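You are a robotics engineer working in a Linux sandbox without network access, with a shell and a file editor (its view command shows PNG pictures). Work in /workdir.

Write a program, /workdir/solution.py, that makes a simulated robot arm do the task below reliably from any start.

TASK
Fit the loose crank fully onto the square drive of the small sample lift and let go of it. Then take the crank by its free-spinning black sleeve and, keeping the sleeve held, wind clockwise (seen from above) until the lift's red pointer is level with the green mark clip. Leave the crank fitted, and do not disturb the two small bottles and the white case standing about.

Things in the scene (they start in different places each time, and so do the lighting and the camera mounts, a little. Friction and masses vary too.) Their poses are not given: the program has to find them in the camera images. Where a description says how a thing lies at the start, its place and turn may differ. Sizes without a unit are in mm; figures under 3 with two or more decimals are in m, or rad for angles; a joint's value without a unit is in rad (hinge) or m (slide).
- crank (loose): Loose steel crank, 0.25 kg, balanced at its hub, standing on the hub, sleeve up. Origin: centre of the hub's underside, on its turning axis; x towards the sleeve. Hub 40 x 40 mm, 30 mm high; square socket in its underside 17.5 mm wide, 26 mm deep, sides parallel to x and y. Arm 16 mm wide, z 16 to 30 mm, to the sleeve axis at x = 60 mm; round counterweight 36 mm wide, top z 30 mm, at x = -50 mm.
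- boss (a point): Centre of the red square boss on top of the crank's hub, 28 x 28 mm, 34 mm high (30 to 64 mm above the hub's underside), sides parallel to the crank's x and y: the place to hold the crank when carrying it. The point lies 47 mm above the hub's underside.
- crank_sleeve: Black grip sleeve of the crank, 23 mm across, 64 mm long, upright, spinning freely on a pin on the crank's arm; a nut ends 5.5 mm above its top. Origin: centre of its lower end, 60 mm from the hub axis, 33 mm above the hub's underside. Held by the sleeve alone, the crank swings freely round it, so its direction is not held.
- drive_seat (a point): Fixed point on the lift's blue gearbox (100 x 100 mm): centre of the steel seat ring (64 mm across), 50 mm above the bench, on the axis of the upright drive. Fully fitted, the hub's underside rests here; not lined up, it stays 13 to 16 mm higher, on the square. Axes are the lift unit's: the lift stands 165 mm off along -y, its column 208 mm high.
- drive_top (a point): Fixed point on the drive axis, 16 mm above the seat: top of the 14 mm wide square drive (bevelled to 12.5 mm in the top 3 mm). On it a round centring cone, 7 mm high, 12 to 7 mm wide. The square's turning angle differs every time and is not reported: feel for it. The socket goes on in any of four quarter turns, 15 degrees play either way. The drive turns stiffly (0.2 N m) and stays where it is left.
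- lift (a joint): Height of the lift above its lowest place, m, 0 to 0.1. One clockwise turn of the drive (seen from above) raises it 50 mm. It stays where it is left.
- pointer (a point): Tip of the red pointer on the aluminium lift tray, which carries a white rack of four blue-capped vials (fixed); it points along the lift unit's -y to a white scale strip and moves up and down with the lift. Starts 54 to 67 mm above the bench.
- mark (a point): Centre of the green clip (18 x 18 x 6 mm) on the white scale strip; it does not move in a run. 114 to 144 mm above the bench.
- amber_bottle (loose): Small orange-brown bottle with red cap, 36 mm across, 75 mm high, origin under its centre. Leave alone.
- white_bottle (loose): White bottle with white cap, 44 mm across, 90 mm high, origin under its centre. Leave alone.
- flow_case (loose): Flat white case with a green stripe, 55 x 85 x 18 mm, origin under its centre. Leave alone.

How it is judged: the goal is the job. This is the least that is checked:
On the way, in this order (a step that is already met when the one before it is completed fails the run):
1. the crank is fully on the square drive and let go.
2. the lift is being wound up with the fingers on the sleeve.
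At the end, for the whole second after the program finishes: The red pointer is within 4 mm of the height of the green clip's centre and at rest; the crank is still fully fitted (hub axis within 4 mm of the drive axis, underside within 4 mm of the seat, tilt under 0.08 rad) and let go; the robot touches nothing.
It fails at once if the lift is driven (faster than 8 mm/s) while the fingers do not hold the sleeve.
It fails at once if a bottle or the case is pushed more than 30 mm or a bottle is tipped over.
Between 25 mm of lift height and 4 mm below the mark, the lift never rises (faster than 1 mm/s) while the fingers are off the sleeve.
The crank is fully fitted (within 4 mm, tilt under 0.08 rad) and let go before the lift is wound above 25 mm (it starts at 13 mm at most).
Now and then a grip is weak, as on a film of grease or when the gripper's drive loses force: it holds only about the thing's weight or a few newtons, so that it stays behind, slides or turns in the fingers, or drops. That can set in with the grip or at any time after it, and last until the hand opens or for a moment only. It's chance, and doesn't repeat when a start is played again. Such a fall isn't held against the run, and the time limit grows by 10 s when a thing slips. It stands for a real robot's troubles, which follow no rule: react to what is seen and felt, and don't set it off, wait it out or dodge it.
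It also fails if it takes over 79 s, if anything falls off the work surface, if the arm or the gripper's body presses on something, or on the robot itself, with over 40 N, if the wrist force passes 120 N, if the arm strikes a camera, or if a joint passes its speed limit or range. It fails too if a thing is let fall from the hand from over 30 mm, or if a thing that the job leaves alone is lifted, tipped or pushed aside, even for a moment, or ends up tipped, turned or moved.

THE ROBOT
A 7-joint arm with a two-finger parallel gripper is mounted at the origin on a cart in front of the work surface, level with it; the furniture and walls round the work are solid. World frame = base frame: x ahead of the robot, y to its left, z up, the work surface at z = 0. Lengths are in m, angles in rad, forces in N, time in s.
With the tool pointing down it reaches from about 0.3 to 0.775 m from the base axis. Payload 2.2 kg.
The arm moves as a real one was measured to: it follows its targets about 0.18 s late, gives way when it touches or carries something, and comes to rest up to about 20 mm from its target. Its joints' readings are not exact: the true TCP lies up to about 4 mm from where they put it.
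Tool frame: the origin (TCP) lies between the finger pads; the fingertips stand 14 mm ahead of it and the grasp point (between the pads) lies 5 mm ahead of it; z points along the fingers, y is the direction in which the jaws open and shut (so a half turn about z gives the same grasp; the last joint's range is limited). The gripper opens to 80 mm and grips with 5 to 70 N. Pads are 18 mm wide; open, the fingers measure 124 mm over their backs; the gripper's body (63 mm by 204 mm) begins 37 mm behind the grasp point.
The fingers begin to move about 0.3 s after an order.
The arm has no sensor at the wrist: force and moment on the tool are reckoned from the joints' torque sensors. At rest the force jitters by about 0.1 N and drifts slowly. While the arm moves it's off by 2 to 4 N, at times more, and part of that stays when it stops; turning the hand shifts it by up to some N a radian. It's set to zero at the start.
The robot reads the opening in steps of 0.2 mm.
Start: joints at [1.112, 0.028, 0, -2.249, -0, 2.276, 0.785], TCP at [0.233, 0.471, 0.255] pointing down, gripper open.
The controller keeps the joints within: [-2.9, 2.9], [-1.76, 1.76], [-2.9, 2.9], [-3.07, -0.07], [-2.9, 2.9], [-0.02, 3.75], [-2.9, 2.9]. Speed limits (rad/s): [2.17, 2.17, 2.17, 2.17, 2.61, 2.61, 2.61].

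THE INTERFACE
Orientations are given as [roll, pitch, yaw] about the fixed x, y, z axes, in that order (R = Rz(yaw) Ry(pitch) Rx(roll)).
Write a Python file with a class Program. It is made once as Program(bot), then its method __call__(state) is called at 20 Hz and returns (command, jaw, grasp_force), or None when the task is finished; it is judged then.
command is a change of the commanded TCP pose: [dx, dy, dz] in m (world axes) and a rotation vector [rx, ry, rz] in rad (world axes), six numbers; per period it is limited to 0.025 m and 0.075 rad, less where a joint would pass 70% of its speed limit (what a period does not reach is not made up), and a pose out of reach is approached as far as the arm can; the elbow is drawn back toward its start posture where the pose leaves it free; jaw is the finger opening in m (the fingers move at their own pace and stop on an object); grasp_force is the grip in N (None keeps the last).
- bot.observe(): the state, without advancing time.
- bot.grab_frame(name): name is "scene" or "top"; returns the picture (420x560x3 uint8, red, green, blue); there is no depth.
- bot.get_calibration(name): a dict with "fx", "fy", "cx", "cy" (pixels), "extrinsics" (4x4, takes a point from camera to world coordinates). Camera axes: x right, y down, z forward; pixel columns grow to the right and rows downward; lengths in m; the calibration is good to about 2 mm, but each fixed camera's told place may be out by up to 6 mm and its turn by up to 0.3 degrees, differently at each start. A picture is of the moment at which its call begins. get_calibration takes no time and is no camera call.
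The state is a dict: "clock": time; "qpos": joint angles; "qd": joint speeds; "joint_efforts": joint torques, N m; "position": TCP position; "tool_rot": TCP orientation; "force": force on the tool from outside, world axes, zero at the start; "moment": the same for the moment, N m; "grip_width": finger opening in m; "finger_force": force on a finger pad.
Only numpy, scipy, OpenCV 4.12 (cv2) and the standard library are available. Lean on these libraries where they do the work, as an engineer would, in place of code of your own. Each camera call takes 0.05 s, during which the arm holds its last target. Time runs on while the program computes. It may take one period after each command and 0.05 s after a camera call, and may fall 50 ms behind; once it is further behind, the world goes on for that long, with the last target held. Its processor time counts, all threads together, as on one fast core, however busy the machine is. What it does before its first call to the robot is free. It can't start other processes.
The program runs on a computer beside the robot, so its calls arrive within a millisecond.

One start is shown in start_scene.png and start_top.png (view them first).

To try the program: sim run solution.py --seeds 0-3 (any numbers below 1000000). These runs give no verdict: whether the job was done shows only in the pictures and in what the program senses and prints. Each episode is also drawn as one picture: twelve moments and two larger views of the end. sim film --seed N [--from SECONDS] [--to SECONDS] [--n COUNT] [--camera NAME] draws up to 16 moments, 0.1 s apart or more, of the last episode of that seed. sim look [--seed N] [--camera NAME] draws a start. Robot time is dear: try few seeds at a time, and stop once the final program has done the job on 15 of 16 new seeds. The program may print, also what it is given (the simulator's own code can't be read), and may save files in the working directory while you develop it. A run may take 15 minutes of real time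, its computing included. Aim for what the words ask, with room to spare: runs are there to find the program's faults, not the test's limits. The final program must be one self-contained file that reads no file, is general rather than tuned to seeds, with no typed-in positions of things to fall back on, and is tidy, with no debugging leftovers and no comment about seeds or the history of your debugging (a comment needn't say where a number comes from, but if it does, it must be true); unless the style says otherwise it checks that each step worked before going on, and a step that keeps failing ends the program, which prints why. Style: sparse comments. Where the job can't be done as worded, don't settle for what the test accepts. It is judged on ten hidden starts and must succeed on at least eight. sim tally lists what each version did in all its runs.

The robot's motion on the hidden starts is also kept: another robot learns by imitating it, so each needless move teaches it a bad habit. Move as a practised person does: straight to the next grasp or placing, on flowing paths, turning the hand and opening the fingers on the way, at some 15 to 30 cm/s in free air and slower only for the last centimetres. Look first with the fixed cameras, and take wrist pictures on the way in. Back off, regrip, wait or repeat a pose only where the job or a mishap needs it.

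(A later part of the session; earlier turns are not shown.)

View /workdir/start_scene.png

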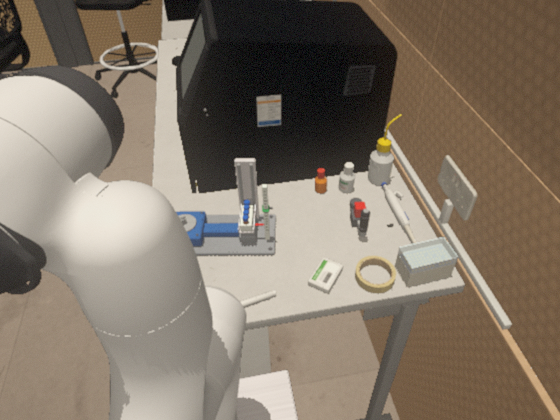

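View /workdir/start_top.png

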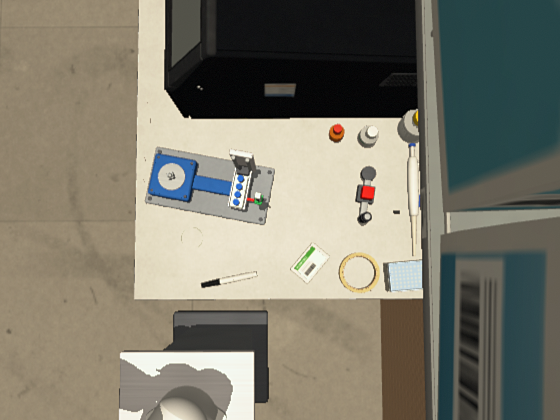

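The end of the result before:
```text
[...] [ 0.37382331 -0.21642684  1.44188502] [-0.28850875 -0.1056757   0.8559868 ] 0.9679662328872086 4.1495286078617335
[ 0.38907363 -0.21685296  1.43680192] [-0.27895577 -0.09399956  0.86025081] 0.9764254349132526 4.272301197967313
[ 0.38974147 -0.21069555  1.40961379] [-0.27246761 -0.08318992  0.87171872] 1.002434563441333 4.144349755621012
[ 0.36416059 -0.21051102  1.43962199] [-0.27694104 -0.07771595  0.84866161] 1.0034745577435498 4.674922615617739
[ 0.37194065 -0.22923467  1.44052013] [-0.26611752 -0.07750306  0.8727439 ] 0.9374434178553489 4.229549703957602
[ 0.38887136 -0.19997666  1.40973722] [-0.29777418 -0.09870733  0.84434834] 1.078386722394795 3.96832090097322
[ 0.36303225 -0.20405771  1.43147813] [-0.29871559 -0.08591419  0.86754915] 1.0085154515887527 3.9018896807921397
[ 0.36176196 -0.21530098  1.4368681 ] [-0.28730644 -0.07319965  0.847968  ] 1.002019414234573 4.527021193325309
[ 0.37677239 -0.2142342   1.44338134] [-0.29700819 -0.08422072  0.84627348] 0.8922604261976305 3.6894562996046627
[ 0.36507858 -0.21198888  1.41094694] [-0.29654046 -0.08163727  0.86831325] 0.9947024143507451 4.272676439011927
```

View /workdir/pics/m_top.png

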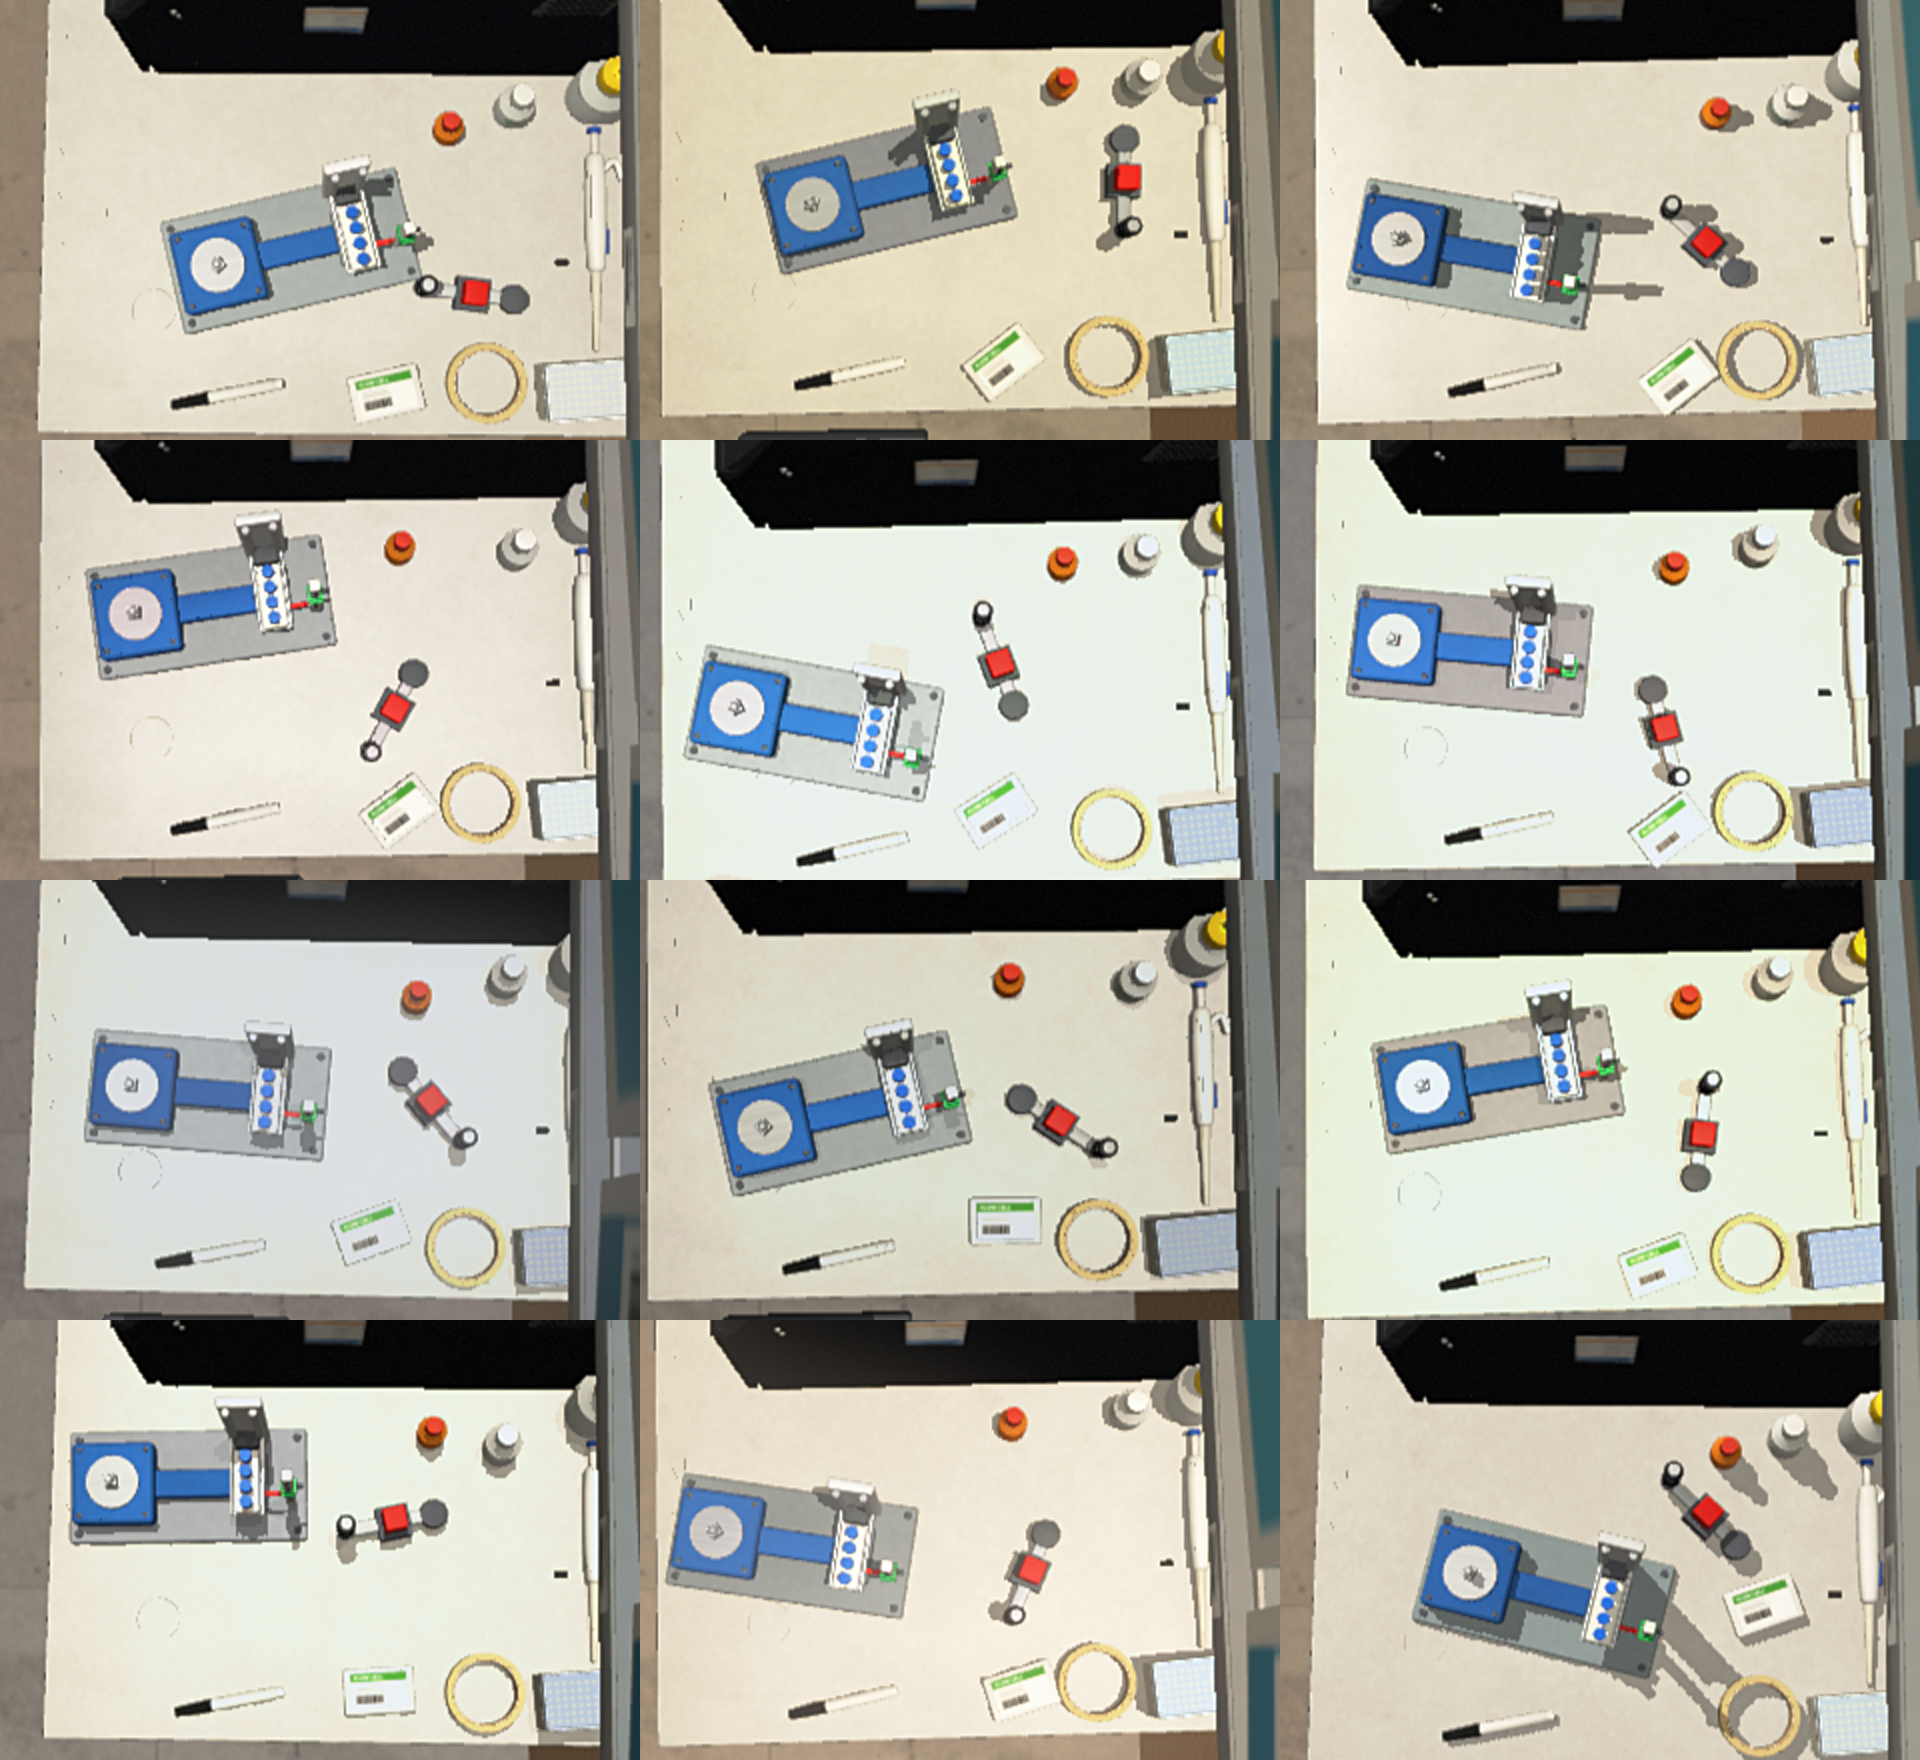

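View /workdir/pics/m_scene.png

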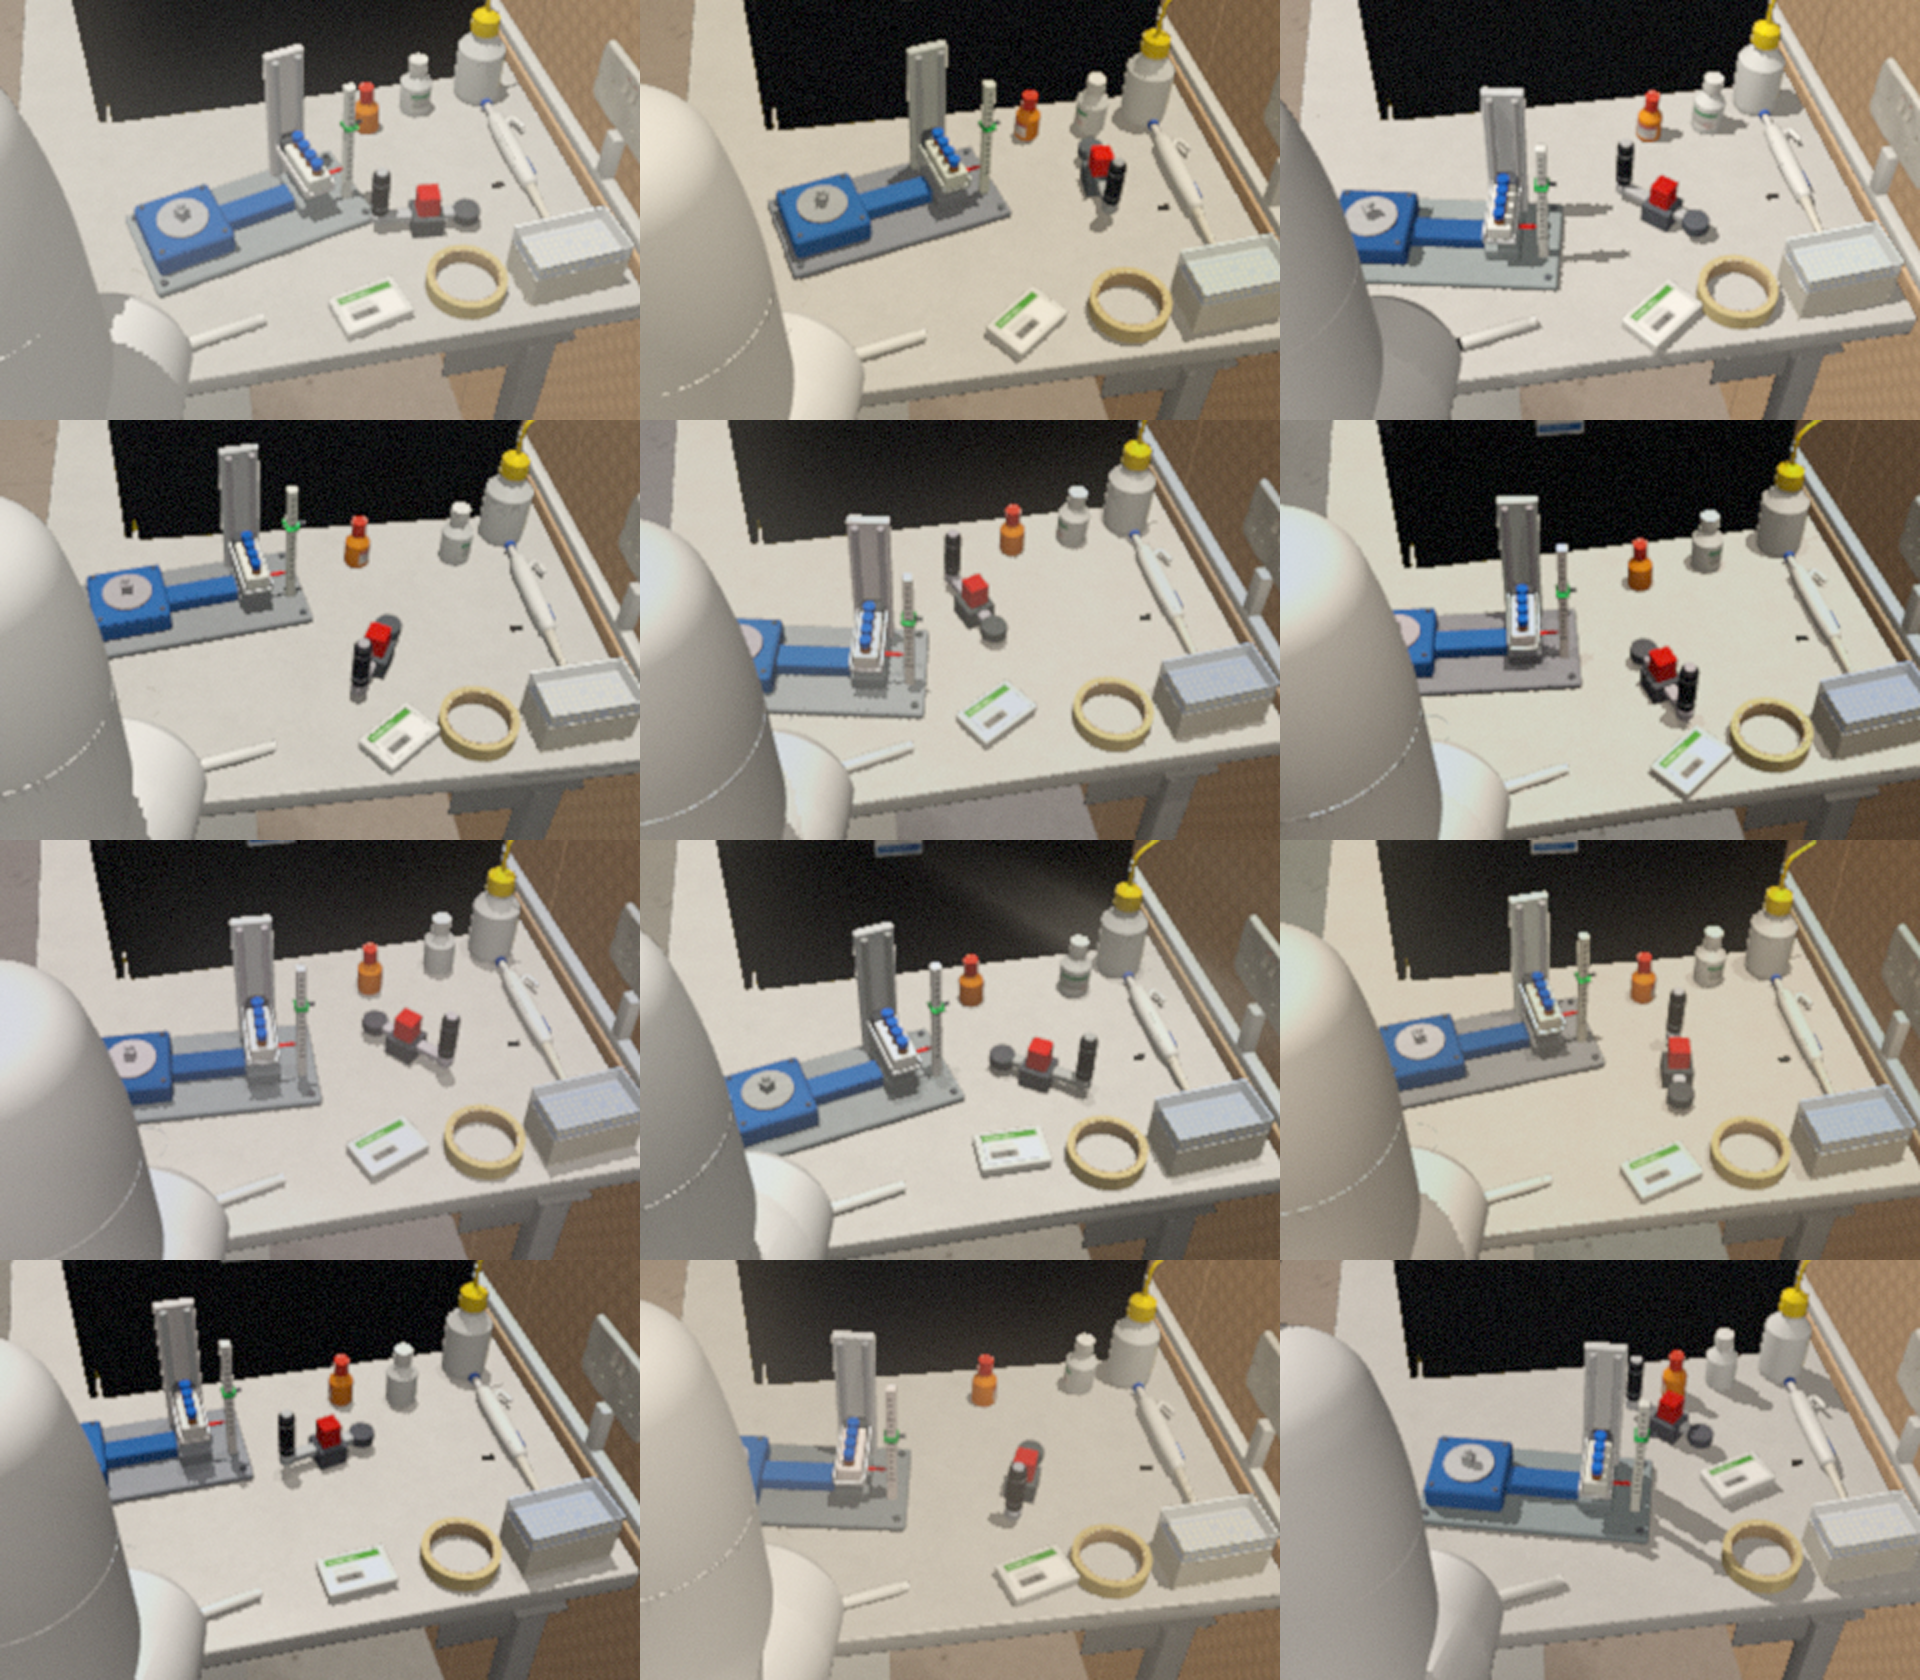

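```bash
cd /workdir; cat > z.py <<'E'
import pickle,cv2,numpy as np
D=[pickle.load(open(f"data/{i}.pkl","rb")) for i in range(12)]
def z(im,x0,x1,y0,y1,f): return cv2.resize(im[y0:y1,x0:x1,::-1],None,fx=f,fy=f,interpolation=cv2.INTER_NEAREST)
cv2.imwrite("pics/z1.png",np.vstack([z(D[0]['top'][0],195,395,160,260,9),z(D[2]['top'][0],150,350,170,260,9)]))
cv2.imwrite("pics/z2.png",np.vstack([z(D[0]['scene'][0],195,395,135,270,9),z(D[2]['scene'][0],160,360,160,270,9)]))
E
python3 z.py
```

View /workdir/pics/z1.png

View /workdir/pics/z2.png

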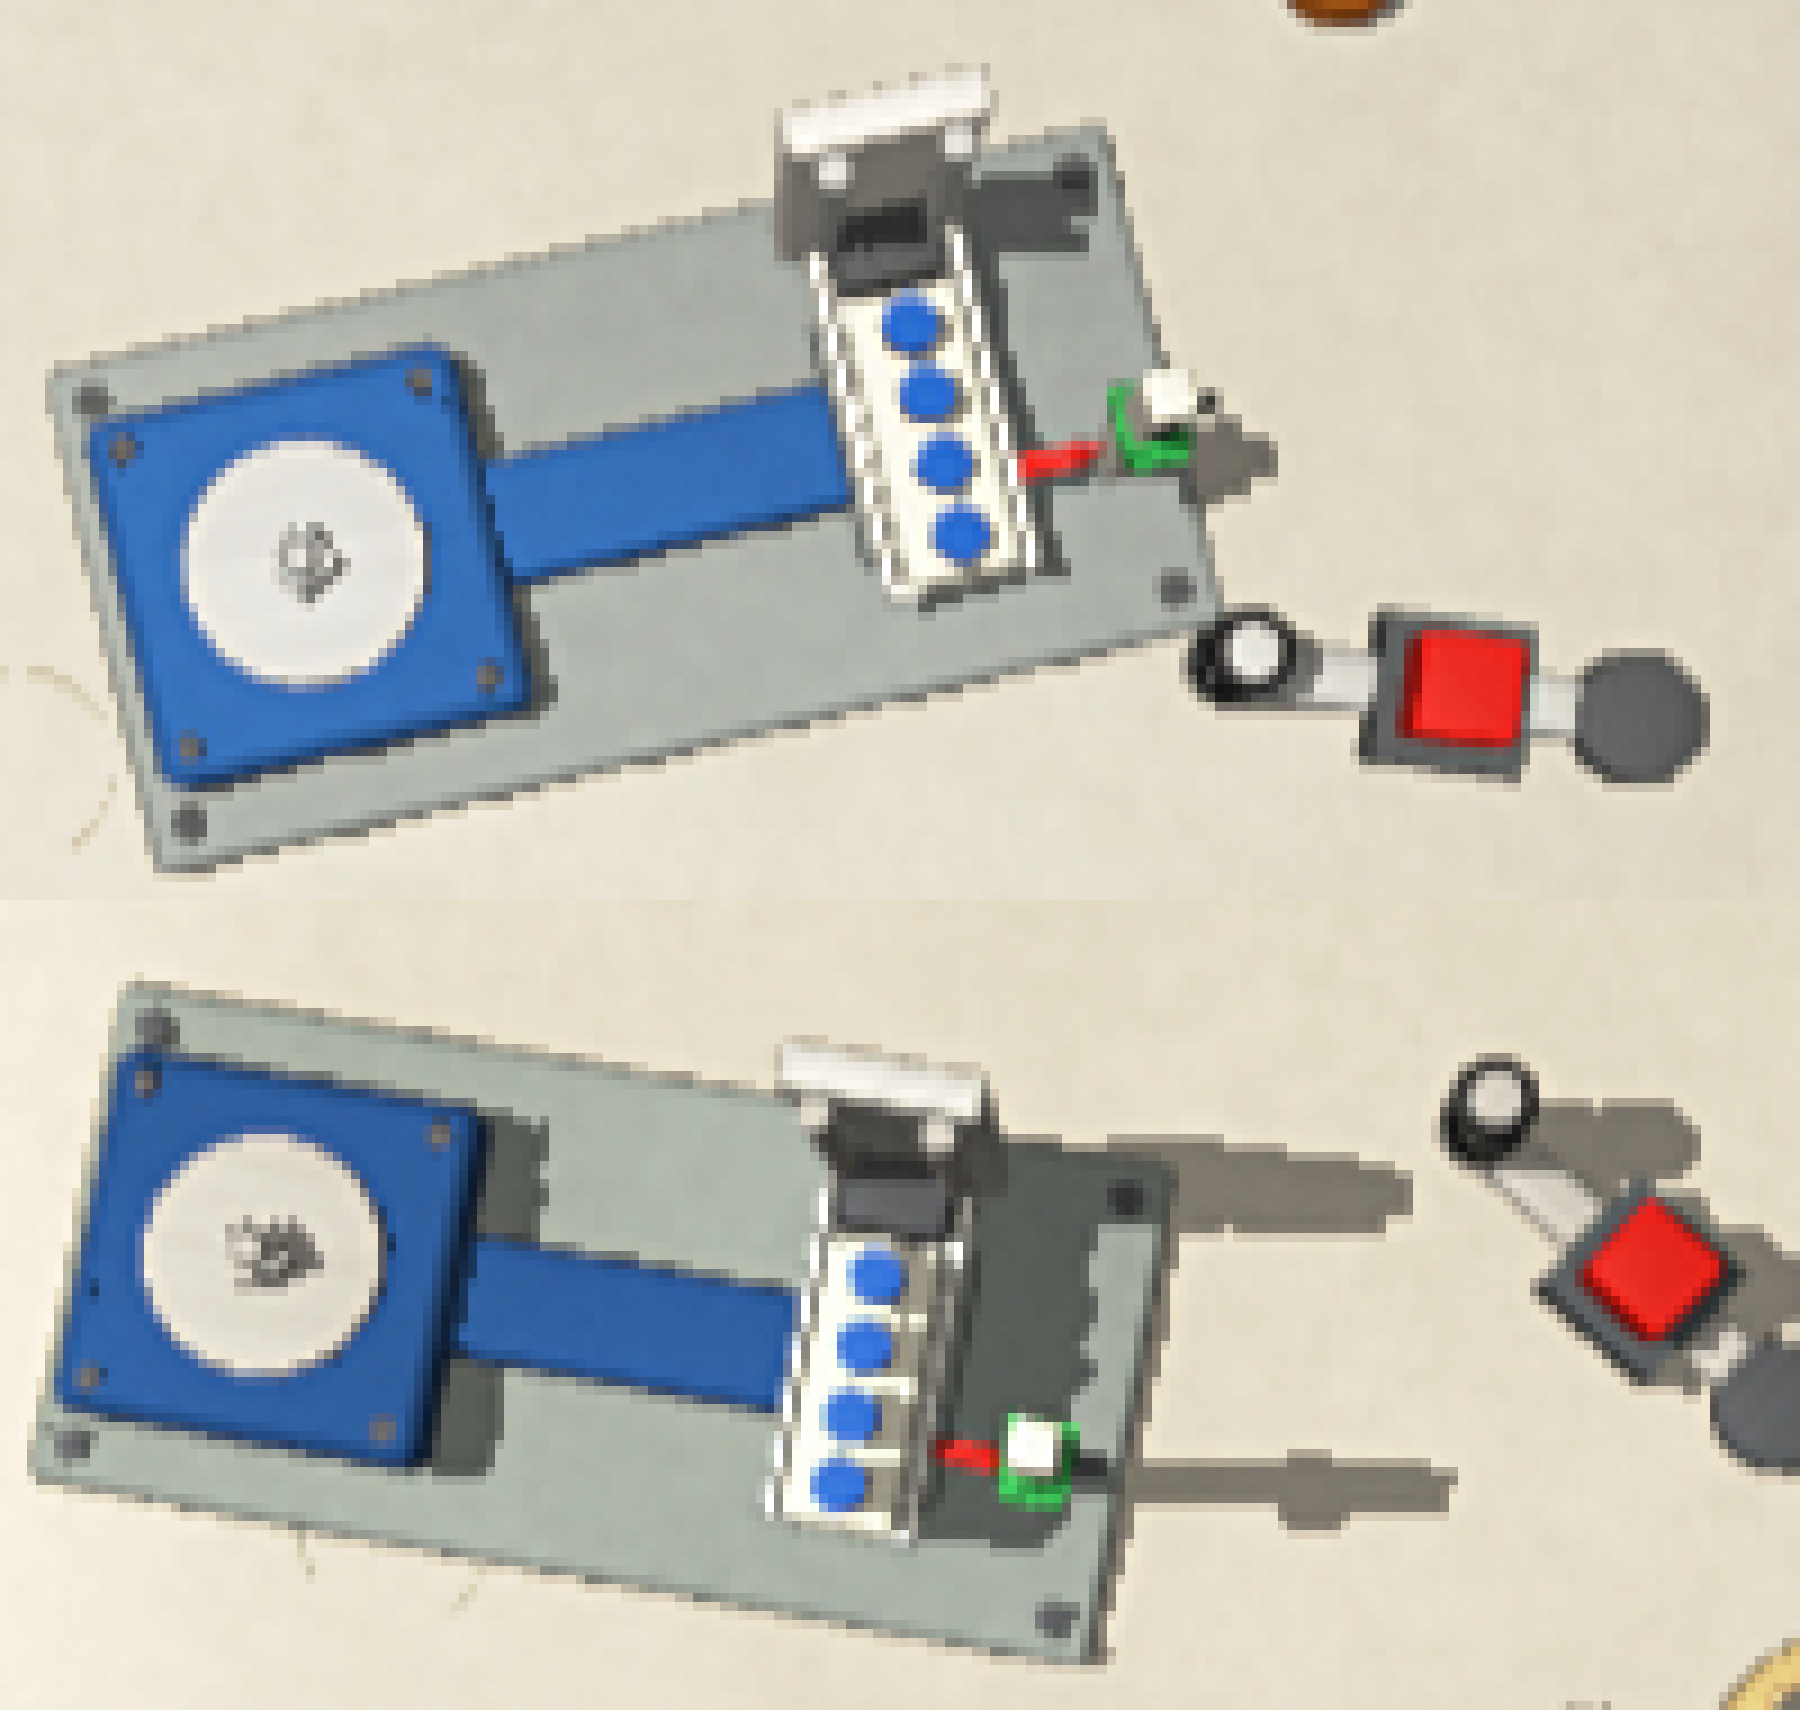

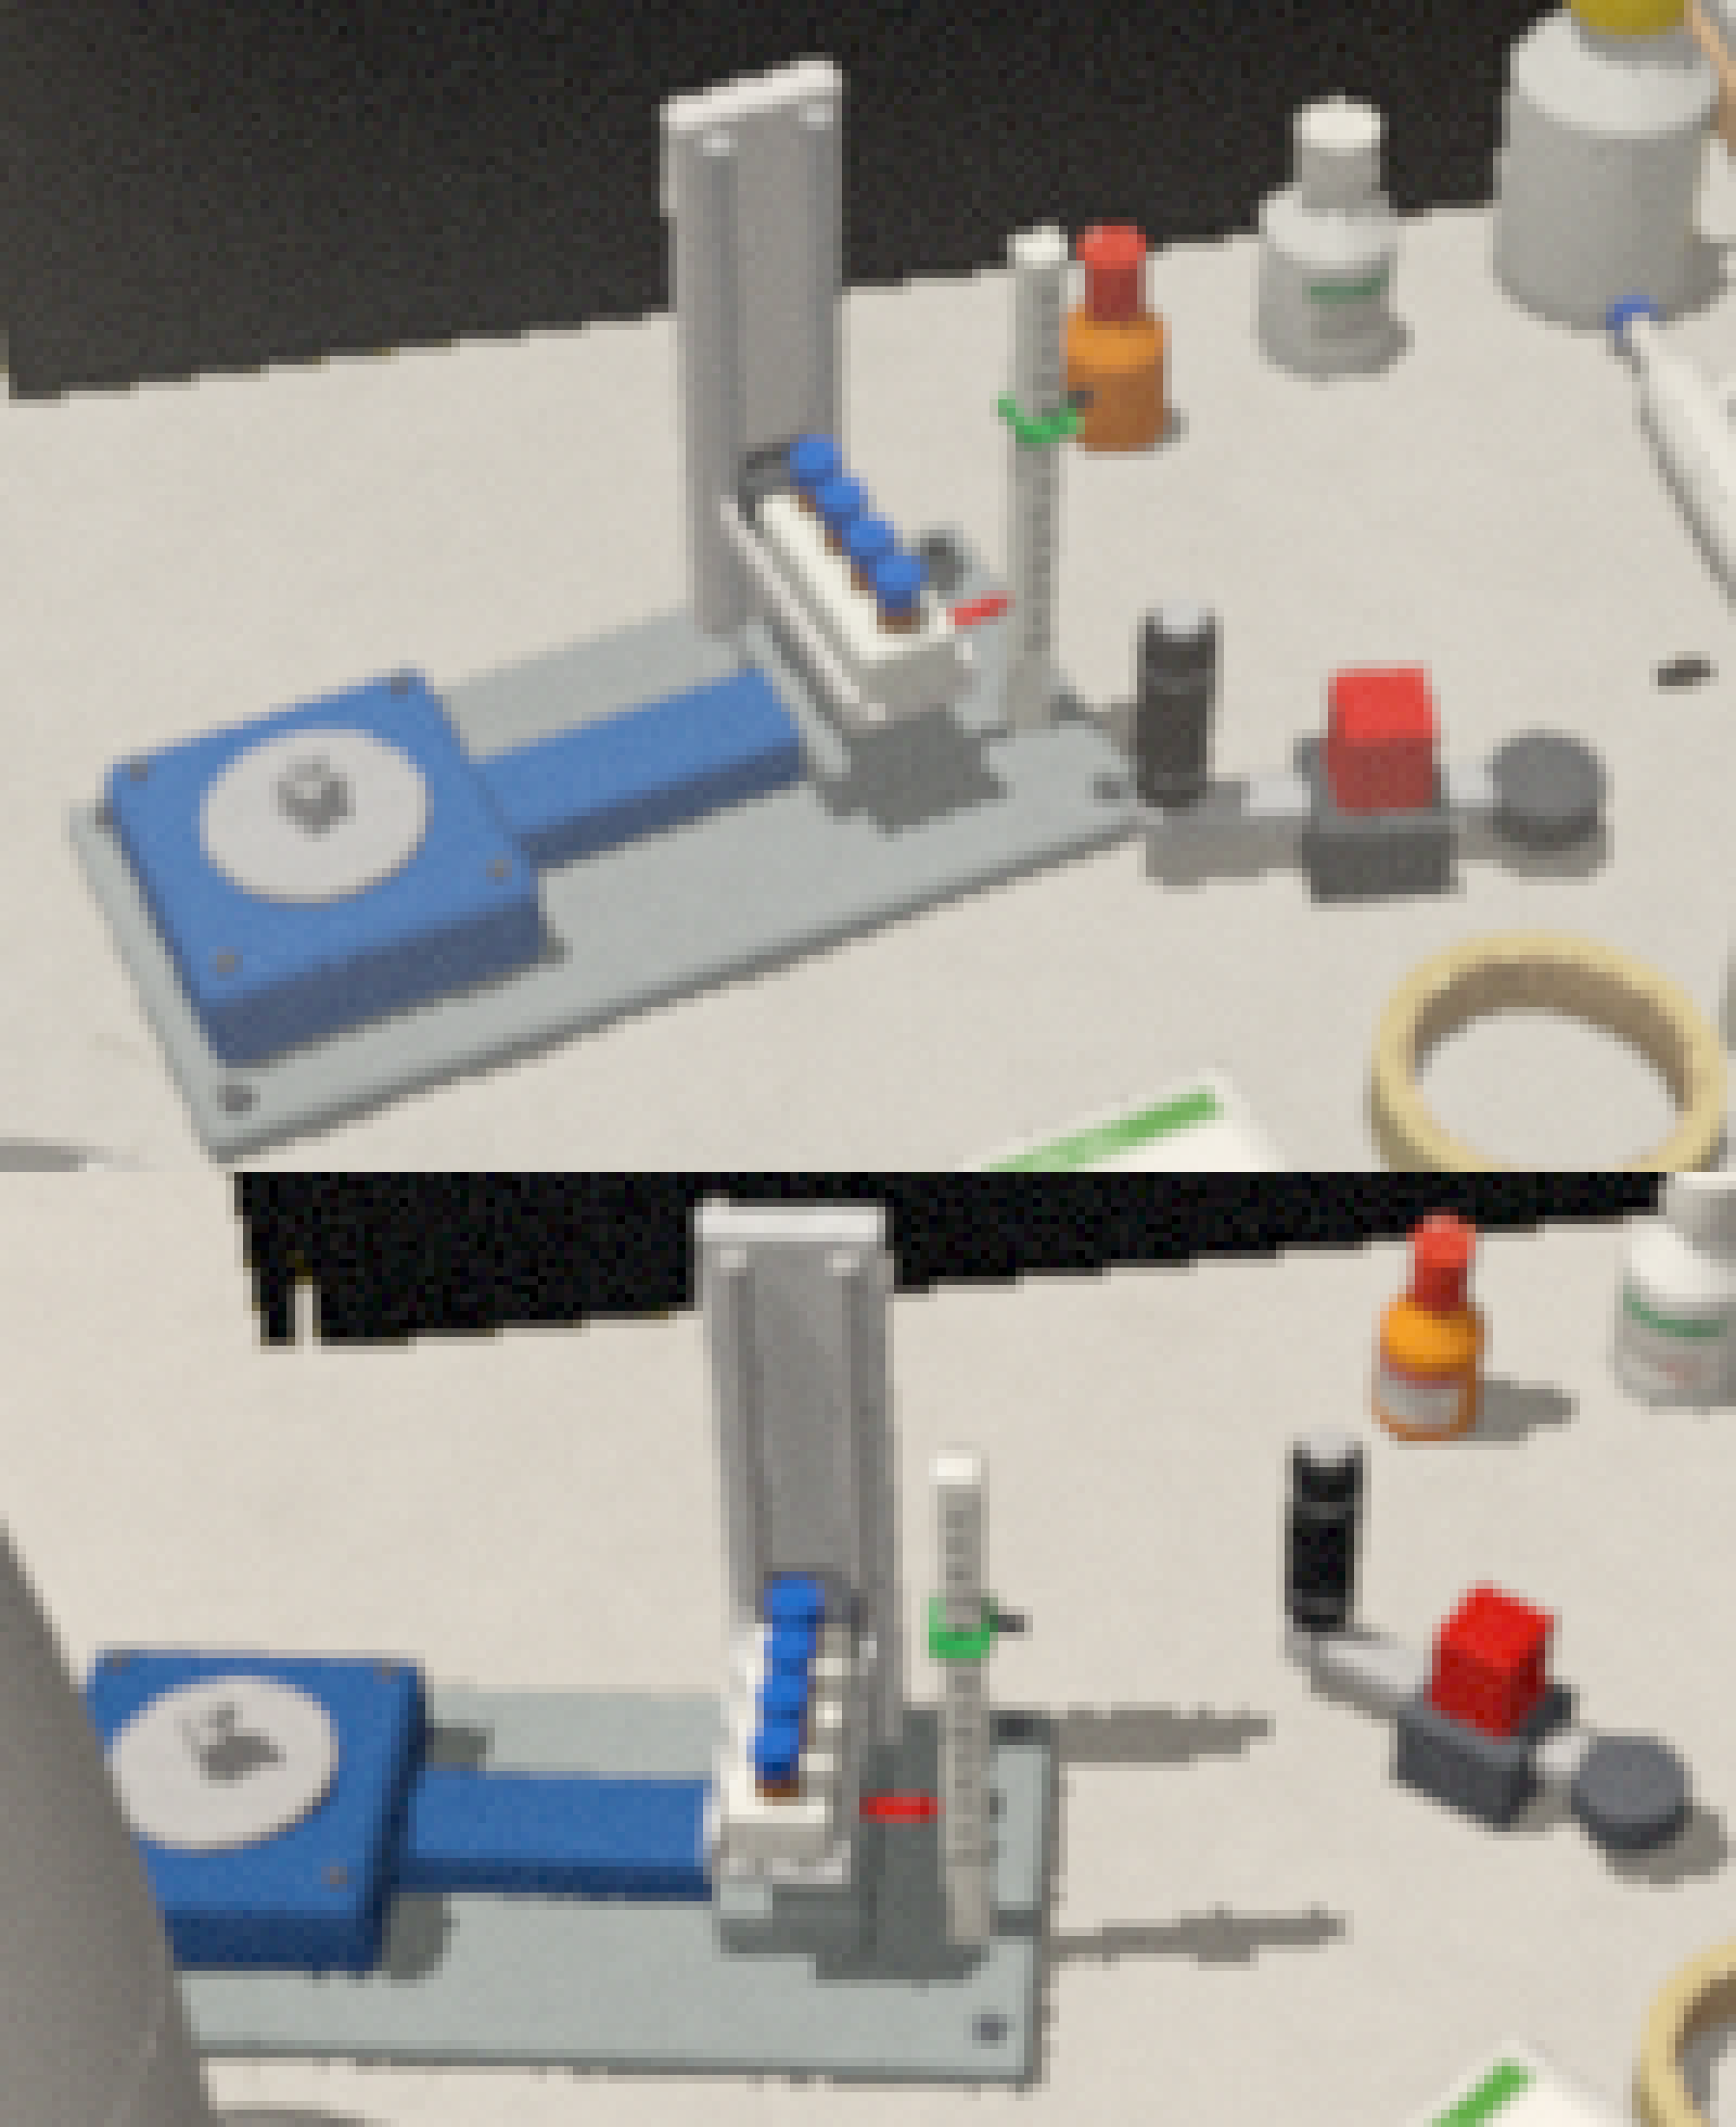

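```bash
cd /workdir; cat > vis.py <<'E'
import cv2, numpy as np
from scipy import ndimage, optimize
SEAT_Z=0.05
def rotz(a):
    c,s=np.cos(a),np.sin(a); return np.array([[c,-s,0],[s,c,0],[0,0,1.]])
class Camera:
    def __init__(s,cal):
        T=np.asarray(cal["extrinsics"]); s.R,s.t=T[:3,:3],T[:3,3]
        s.f=np.array([cal["fx"],cal["fy"]]); s.c=np.array([cal["cx"],cal["cy"]])
    def project(s,p):
        q=(np.asarray(p)-s.t)@s.R
        return q[...,:2]/q[...,2:]*s.f+s.c
    def on_plane(s,uv,z):
        uv=(np.asarray(uv,float)-s.c)/s.f
        d=np.concatenate([uv,np.ones_like(uv[...,:1])],-1)@s.R.T
        return s.t+d*((z-s.t[2])/d[...,2:])
    def sample(s,img,p):
        uv=s.project(p)
        return ndimage.map_coordinates(img,[uv[...,1],uv[...,0]],order=1,mode="nearest")
def circle(r,n=32):
    a=np.arange(n)*2*np.pi/n; return np.stack([r*np.cos(a),r*np.sin(a),0*a],1)
def blobs(mask,min_area):
    n,lab,st,cen=cv2.connectedComponentsWithStats(mask.astype(np.uint8))
    return [(st[i,4],cen[i],lab==i) for i in range(1,n) if st[i,4]>=min_area]
def find_lift(cam,img):
    r,g,b=np.moveaxis(img.astype(np.float32),2,0)
    blue=(b-r)/(b+r+20)
    best=None
    for area,_,m in blobs((blue>0.2)&(b>g+12),500):
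        for a,c,_ in blobs(ndimage.binary_fill_holes(m)&~m,300):
            p=cam.on_plane(c,SEAT_Z)
            d=np.linalg.norm(cam.on_plane(c+[np.sqrt(a/np.pi),0],SEAT_Z)-p)
            if abs(d-0.032)<0.005: best=p,m
    p,m=best
    r_=cv2.GaussianBlur(r,(0,0),0.6)
    p[:2]=optimize.minimize(lambda x:np.mean(cam.sample(r_,circle(.034,64)+[*x*1e-3,SEAT_Z])-cam.sample(r_,circle(.030,64)+[*x*1e-3,SEAT_Z])),p[:2]*1e3,method="Powell").x*1e-3
    q=cam.on_plane(np.argwhere(m)[:,::-1],0.03)-p
    q=q[np.hypot(q[:,0],q[:,1])>0.08].mean(0)
    yaw=np.arctan2(q[0],-q[1])
    return p,yaw
def find_crank(cam,img):
    r,g,b=np.moveaxis(img.astype(np.float32),2,0)
    grey=(r+g+b)/3
    best=None
    for area,c,m in blobs((r>1.8*g+10)&(r>1.8*b+10)&(g<b+0.15*r),80):
        p=cam.on_plane(c,0.047); p[2]=0
        for yaw in np.arange(0,2*np.pi,0.035):
            R=rotz(yaw)
            f=lambda pts:cam.sample(grey,pts@R.T+p).mean()
            sc=f(circle(.022)+[-.05,0,.03])-f(circle(.014)+[-.05,0,.03])+f(circle(.003,8)+[.06,0,.1025])-f(circle(.0105)+[.06,0,.097])
            if best is None or sc>best[0]: best=sc,p,yaw,area
    return best
if __name__=="__main__":
    import pickle
    rows=[]
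    for i in range(12):
        d=pickle.load(open(f"data/{i}.pkl","rb")); cam=Camera(d['top_cal']); im=d['top'][0]
        p,y=find_lift(cam,im); c=find_crank(cam,im)
        print(i,p.round(4),round(np.degrees(y),1),c[1].round(4),round(np.degrees(c[2])),round(c[0]),c[3])
        # machine front edge
        g=im.mean(2); out=[]
        for Y in (0.1,0.06,0.03,0,-0.05,-0.2,-0.4):
            xs=np.arange(0.55,0.9,0.001); v=cam.sample(g,np.stack([xs,0*xs+Y,0*xs],1)); k=np.where(ndimage.maximum_filter1d(v,25,origin=-12)<55)[0]
            out.append(round(xs[k[0]],3) if len(k) else None)
        print('    ',out)
E
python3 vis.py
```

```text
0 [ 0.4766 -0.0895  0.05  ] 13.1 [ 0.4445 -0.3922  0.    ] 84 277 162
     [None, None, np.float64(0.752), np.float64(0.728), np.float64(0.718), np.float64(0.718), np.float64(0.717)]
1 [ 0.517  -0.0552  0.05  ] 12.4 [ 0.5416 -0.4255  0.    ] 176 205 165
     [None, np.float64(0.773), np.float64(0.73), np.float64(0.711), np.float64(0.71), np.float64(0.711), np.float64(0.71)]
2 [0.4989 0.0198 0.05  ] -12.0 [ 0.4833 -0.3506  0.    ] 46 207 151
     [None, np.float64(0.814), np.float64(0.749), np.float64(0.73), np.float64(0.721), np.float64(0.72), np.float64(0.72)]
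3 [ 0.5683 -0.0025  0.05  ] 7.4 [ 0.4508 -0.3121  0.    ] 148 275 148
     [None, None, np.float64(0.751), np.float64(0.717), np.float64(0.714), np.float64(0.714), np.float64(0.714)]
4 [0.4858 0.0292 0.05  ] -12.5 [ 0.5286 -0.2796  0.    ] 20 250 154
     [None, None, np.float64(0.739), np.float64(0.715), np.float64(0.708), np.float64(0.708), np.float64(0.706)]
5 [0.5488 0.0203 0.05  ] -6.7 [ 0.4364 -0.302   0.    ] 193 260 152
     [None, None, np.float64(0.749), np.float64(0.719), np.float64(0.713), np.float64(0.713), np.float64(0.712)]
6 [ 0.5211 -0.0061  0.05  ] -3.8 [ 0.5118 -0.3661  0.    ] 219 193 133
     [None, np.float64(0.794), np.float64(0.747), np.float64(0.722), np.float64(0.717), np.float64(0.718), np.float64(0.717)]
7 [ 0.4768 -0.0192  0.05  ] 11.9 [ 0.4794 -0.3637  0.    ] 235 211 159
     [None, None, np.float64(0.746), np.float64(0.723), np.float64(0.716), np.float64(0.716), np.float64(0.717)]
8 [ 0.545  -0.0239  0.05  ] 7.7 [ 0.479  -0.3559  0.    ] 353 257 156
     [None, None, np.float64(0.753), np.float64(0.717), np.float64(0.715), np.float64(0.713), np.float64(0.713)]
9 [0.5907 0.0455 0.05  ] 0.6 [ 0.5485 -0.2957  0.    ] 102 249 155
     [None, np.float64(0.798), np.float64(0.752), np.float64(0.55), np.float64(0.724), np.float64(0.722), np.float64(0.721)]
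10 [0.5297 0.0477 0.05  ] -10.3 [ 0.4736 -0.3304  0.    ] 154 216 139
     [None, None, np.float64(0.744), np.float64(0.724), np.float64(0.715), np.float64(0.715), np.float64(0.714)]
11 [ 0.4917 -0.068   0.05  ] -13.5 [ 0.5655 -0.3468  0.    ] 46 209 155
     [None, None, np.float64(0.739), np.float64(0.712), np.float64(0.707), np.float64(0.706), np.float64(0.706)]
```

```bash
cd /workdir; cat > geo.py <<'E'
from vis import *
import pickle
D=[pickle.load(open(f"data/{i}.pkl","rb")) for i in range(12)]
outs=[]
for z in (0.208,0.18,0.13,0.06):
    acc=0
    X,Y=np.meshgrid(np.arange(0.1,-0.08,-0.00025),np.arange(-0.11,-0.26,-0.00025),indexing='ij')
    for d in D:
        cam=Camera(d['top_cal']); im=d['top'][0]; p,y=find_lift(cam,im)
        P=np.stack([X,Y,0*X+z],-1)@rotz(y).T+[p[0],p[1],0]
        acc=acc+np.stack([cam.sample(im[...,k].astype(float),P) for k in (2,1,0)],-1)/12
    o=acc.astype(np.uint8).copy()
    for x in range(100,-80,-20):
        r=(100-x)*4; cv2.line(o,(0,r),(600,r),(255,255,0),1); cv2.putText(o,str(x),(0,r-2),0,.5,(0,0,255))
    for y in range(-120,-260,-20):
        c=(-110-y)*4; cv2.line(o,(c,0),(c,720),(255,255,0),1); cv2.putText(o,str(y),(c,715),0,.5,(0,0,255))
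    outs.append(o)
cv2.imwrite("pics/g.png",np.vstack([np.hstack(outs[:2]),np.hstack(outs[2:])]))
E
python3 geo.py
```

View /workdir/pics/g.png

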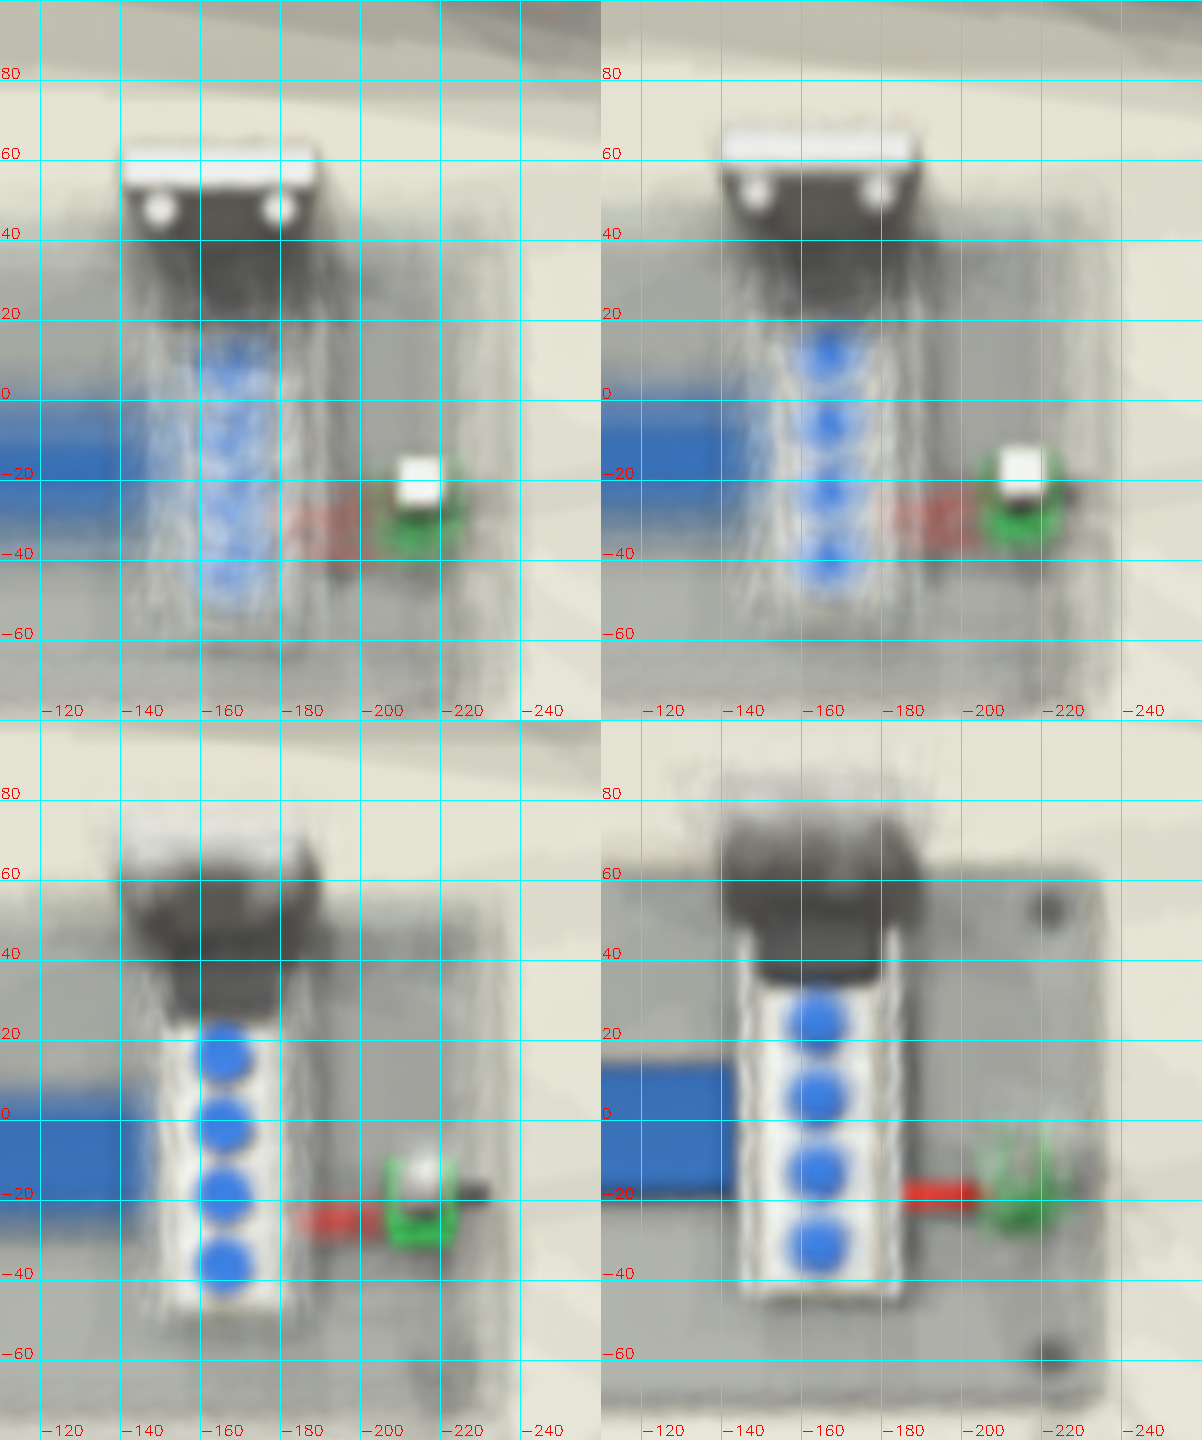

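```bash
cd /workdir; (sed '/^if __name__/,$d' vis.py; cat <<'E'
import pickle
from scipy.spatial.transform import Rotation as Rot
def down(yaw): return Rot.from_euler('xyz',[np.pi,0,yaw])
class Program:
    def __init__(s,bot):
        s.bot=bot; s.cam=Camera(bot.get_calibration('top')); s.log=[]; s.pics=[]
        im=bot.grab_frame('top')
        s.lift=find_lift(s.cam,im); s.cr=find_crank(s.cam,im)
        s.st=bot.observe(); s.p=s.st['position'].copy()+[0.0007,0.0008,0.003]; s.R=down(s.st['tool_rot'][2])
        s.jaw=0.08; s.f=40; s.g=s.run(); s.tag=''
    def snap(s): s.pics.append((s.st['clock'],s.bot.grab_frame('top'),s.bot.grab_frame('scene'),s.st))
    def go(s,p,R,T):
        p0,R0=s.p.copy(),s.R; n=int(T*20); rv=(R*R0.inv()).as_rotvec()
        for i in range(1,n+1):
            u=i/n; u=u**3*(10-15*u+6*u*u)
            yield p0+u*(np.array(p)-p0), Rot.from_rotvec(u*rv)*R0
    def wait(s,T):
        for i in range(int(T*20)): yield s.p,s.R
    def settle(s,p,R,T,k=0.12):
        for i in range(int(T*20)):
            e=np.array(p)-s.st['position']; er=(R*Rot.from_euler('xyz',s.st['tool_rot']).inv()).as_rotvec()
            yield s.p+k*e, Rot.from_rotvec(k*er)*s.R
    def run(s):
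        c=s.cr[1]; yaw=s.cr[2]%np.pi; d,ly=s.lift; R=down(yaw)
        yield from s.go([0.48,0,0.30],down((yaw+1.1)/2),2); yield from s.wait(.7); s.snap()
        s.jaw=0.055
        yield from s.go(c+[0,0,0.28],R,2); yield from s.wait(.7)
        yield from s.go(c+[0,0,0.12],R,1.2); yield from s.wait(.7); s.snap()
        yield from s.settle(c+[0,0,.12],R,1.5)
        yield from s.go(s.p+[0,0,-.066],s.R,1); yield from s.wait(.5)
        yield from s.settle(c+[0,0,.054],R,1.5); s.snap()
        s.jaw=0.0; yield from s.wait(1.2); s.snap()
        yield from s.go(c+[0,0,0.29],R,1.5);yield from s.wait(.5); s.snap()
        R=down(np.pi/2+ly+0.5)
        yield from s.go([d[0],d[1],0.29],R,2);yield from s.wait(.5); s.snap()
        g=d+[0,0,.054+.035]
        yield from s.go(g,R,1.5);yield from s.wait(.7)
        yield from s.settle(g,R,2); s.snap()
        p0=s.p.copy()
        for ax in range(3):
            yield from s.go(p0+np.eye(3)[ax]*0.012,s.R,1); yield from s.wait(.4)
            yield from s.go(p0,s.R,1); yield from s.wait(.4)
        yield from s.settle(g,R,1.5); s.snap()
        yield from s.go(s.p+[0,0,-.03],s.R,1.5); yield from s.wait(.5); s.snap()
        yield from s.go(s.p,Rot.from_rotvec([0,0,-1.2])*s.R,3.0); yield from s.wait(.5); s.snap()
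        yield from s.go(s.p+[0,0,-.012],s.R,1); yield from s.wait(.5); s.snap()
        s.jaw=0.05; yield from s.wait(1); s.snap()
        yield from s.go(s.p+[0,0,.1],s.R,1); yield from s.wait(.5); s.snap()
    def __call__(s,st):
        s.st=st
        try: p,R=next(s.g)
        except StopIteration:
            pickle.dump((s.log,s.pics,s.lift,s.cr,s.bot.get_calibration('top'),s.bot.get_calibration('scene')),open('/workdir/data/exp1.pk','wb')); return None
        cmd=np.r_[p-s.p,(R*s.R.inv()).as_rotvec()]; s.p,s.R=p,R
        s.log.append((st,p.copy(),R.as_rotvec(),s.jaw))
        return cmd,s.jaw,s.f
E
) > exp1.py; sim run exp1.py --seeds 1; python3 -c "import matplotlib; print(matplotlib.__version__)"
```

```text
seed 1: ran (43.75 s)
  peaks (forces smoothed over 0.04 s; joint_speed as a share of its limit): {'wrist_N': 10.61, 'joint_speed': 0.7}
seed 1 drawn, picture: /workdir/pics/film_13_1.png
1 run
Traceback (most recent call last):
  File "<string>", line 1, in <module>
    import matplotlib; print(matplotlib.__version__)
    ^^^^^^^^^^^^^^^^^
ModuleNotFoundError: No module named 'matplotlib'
```

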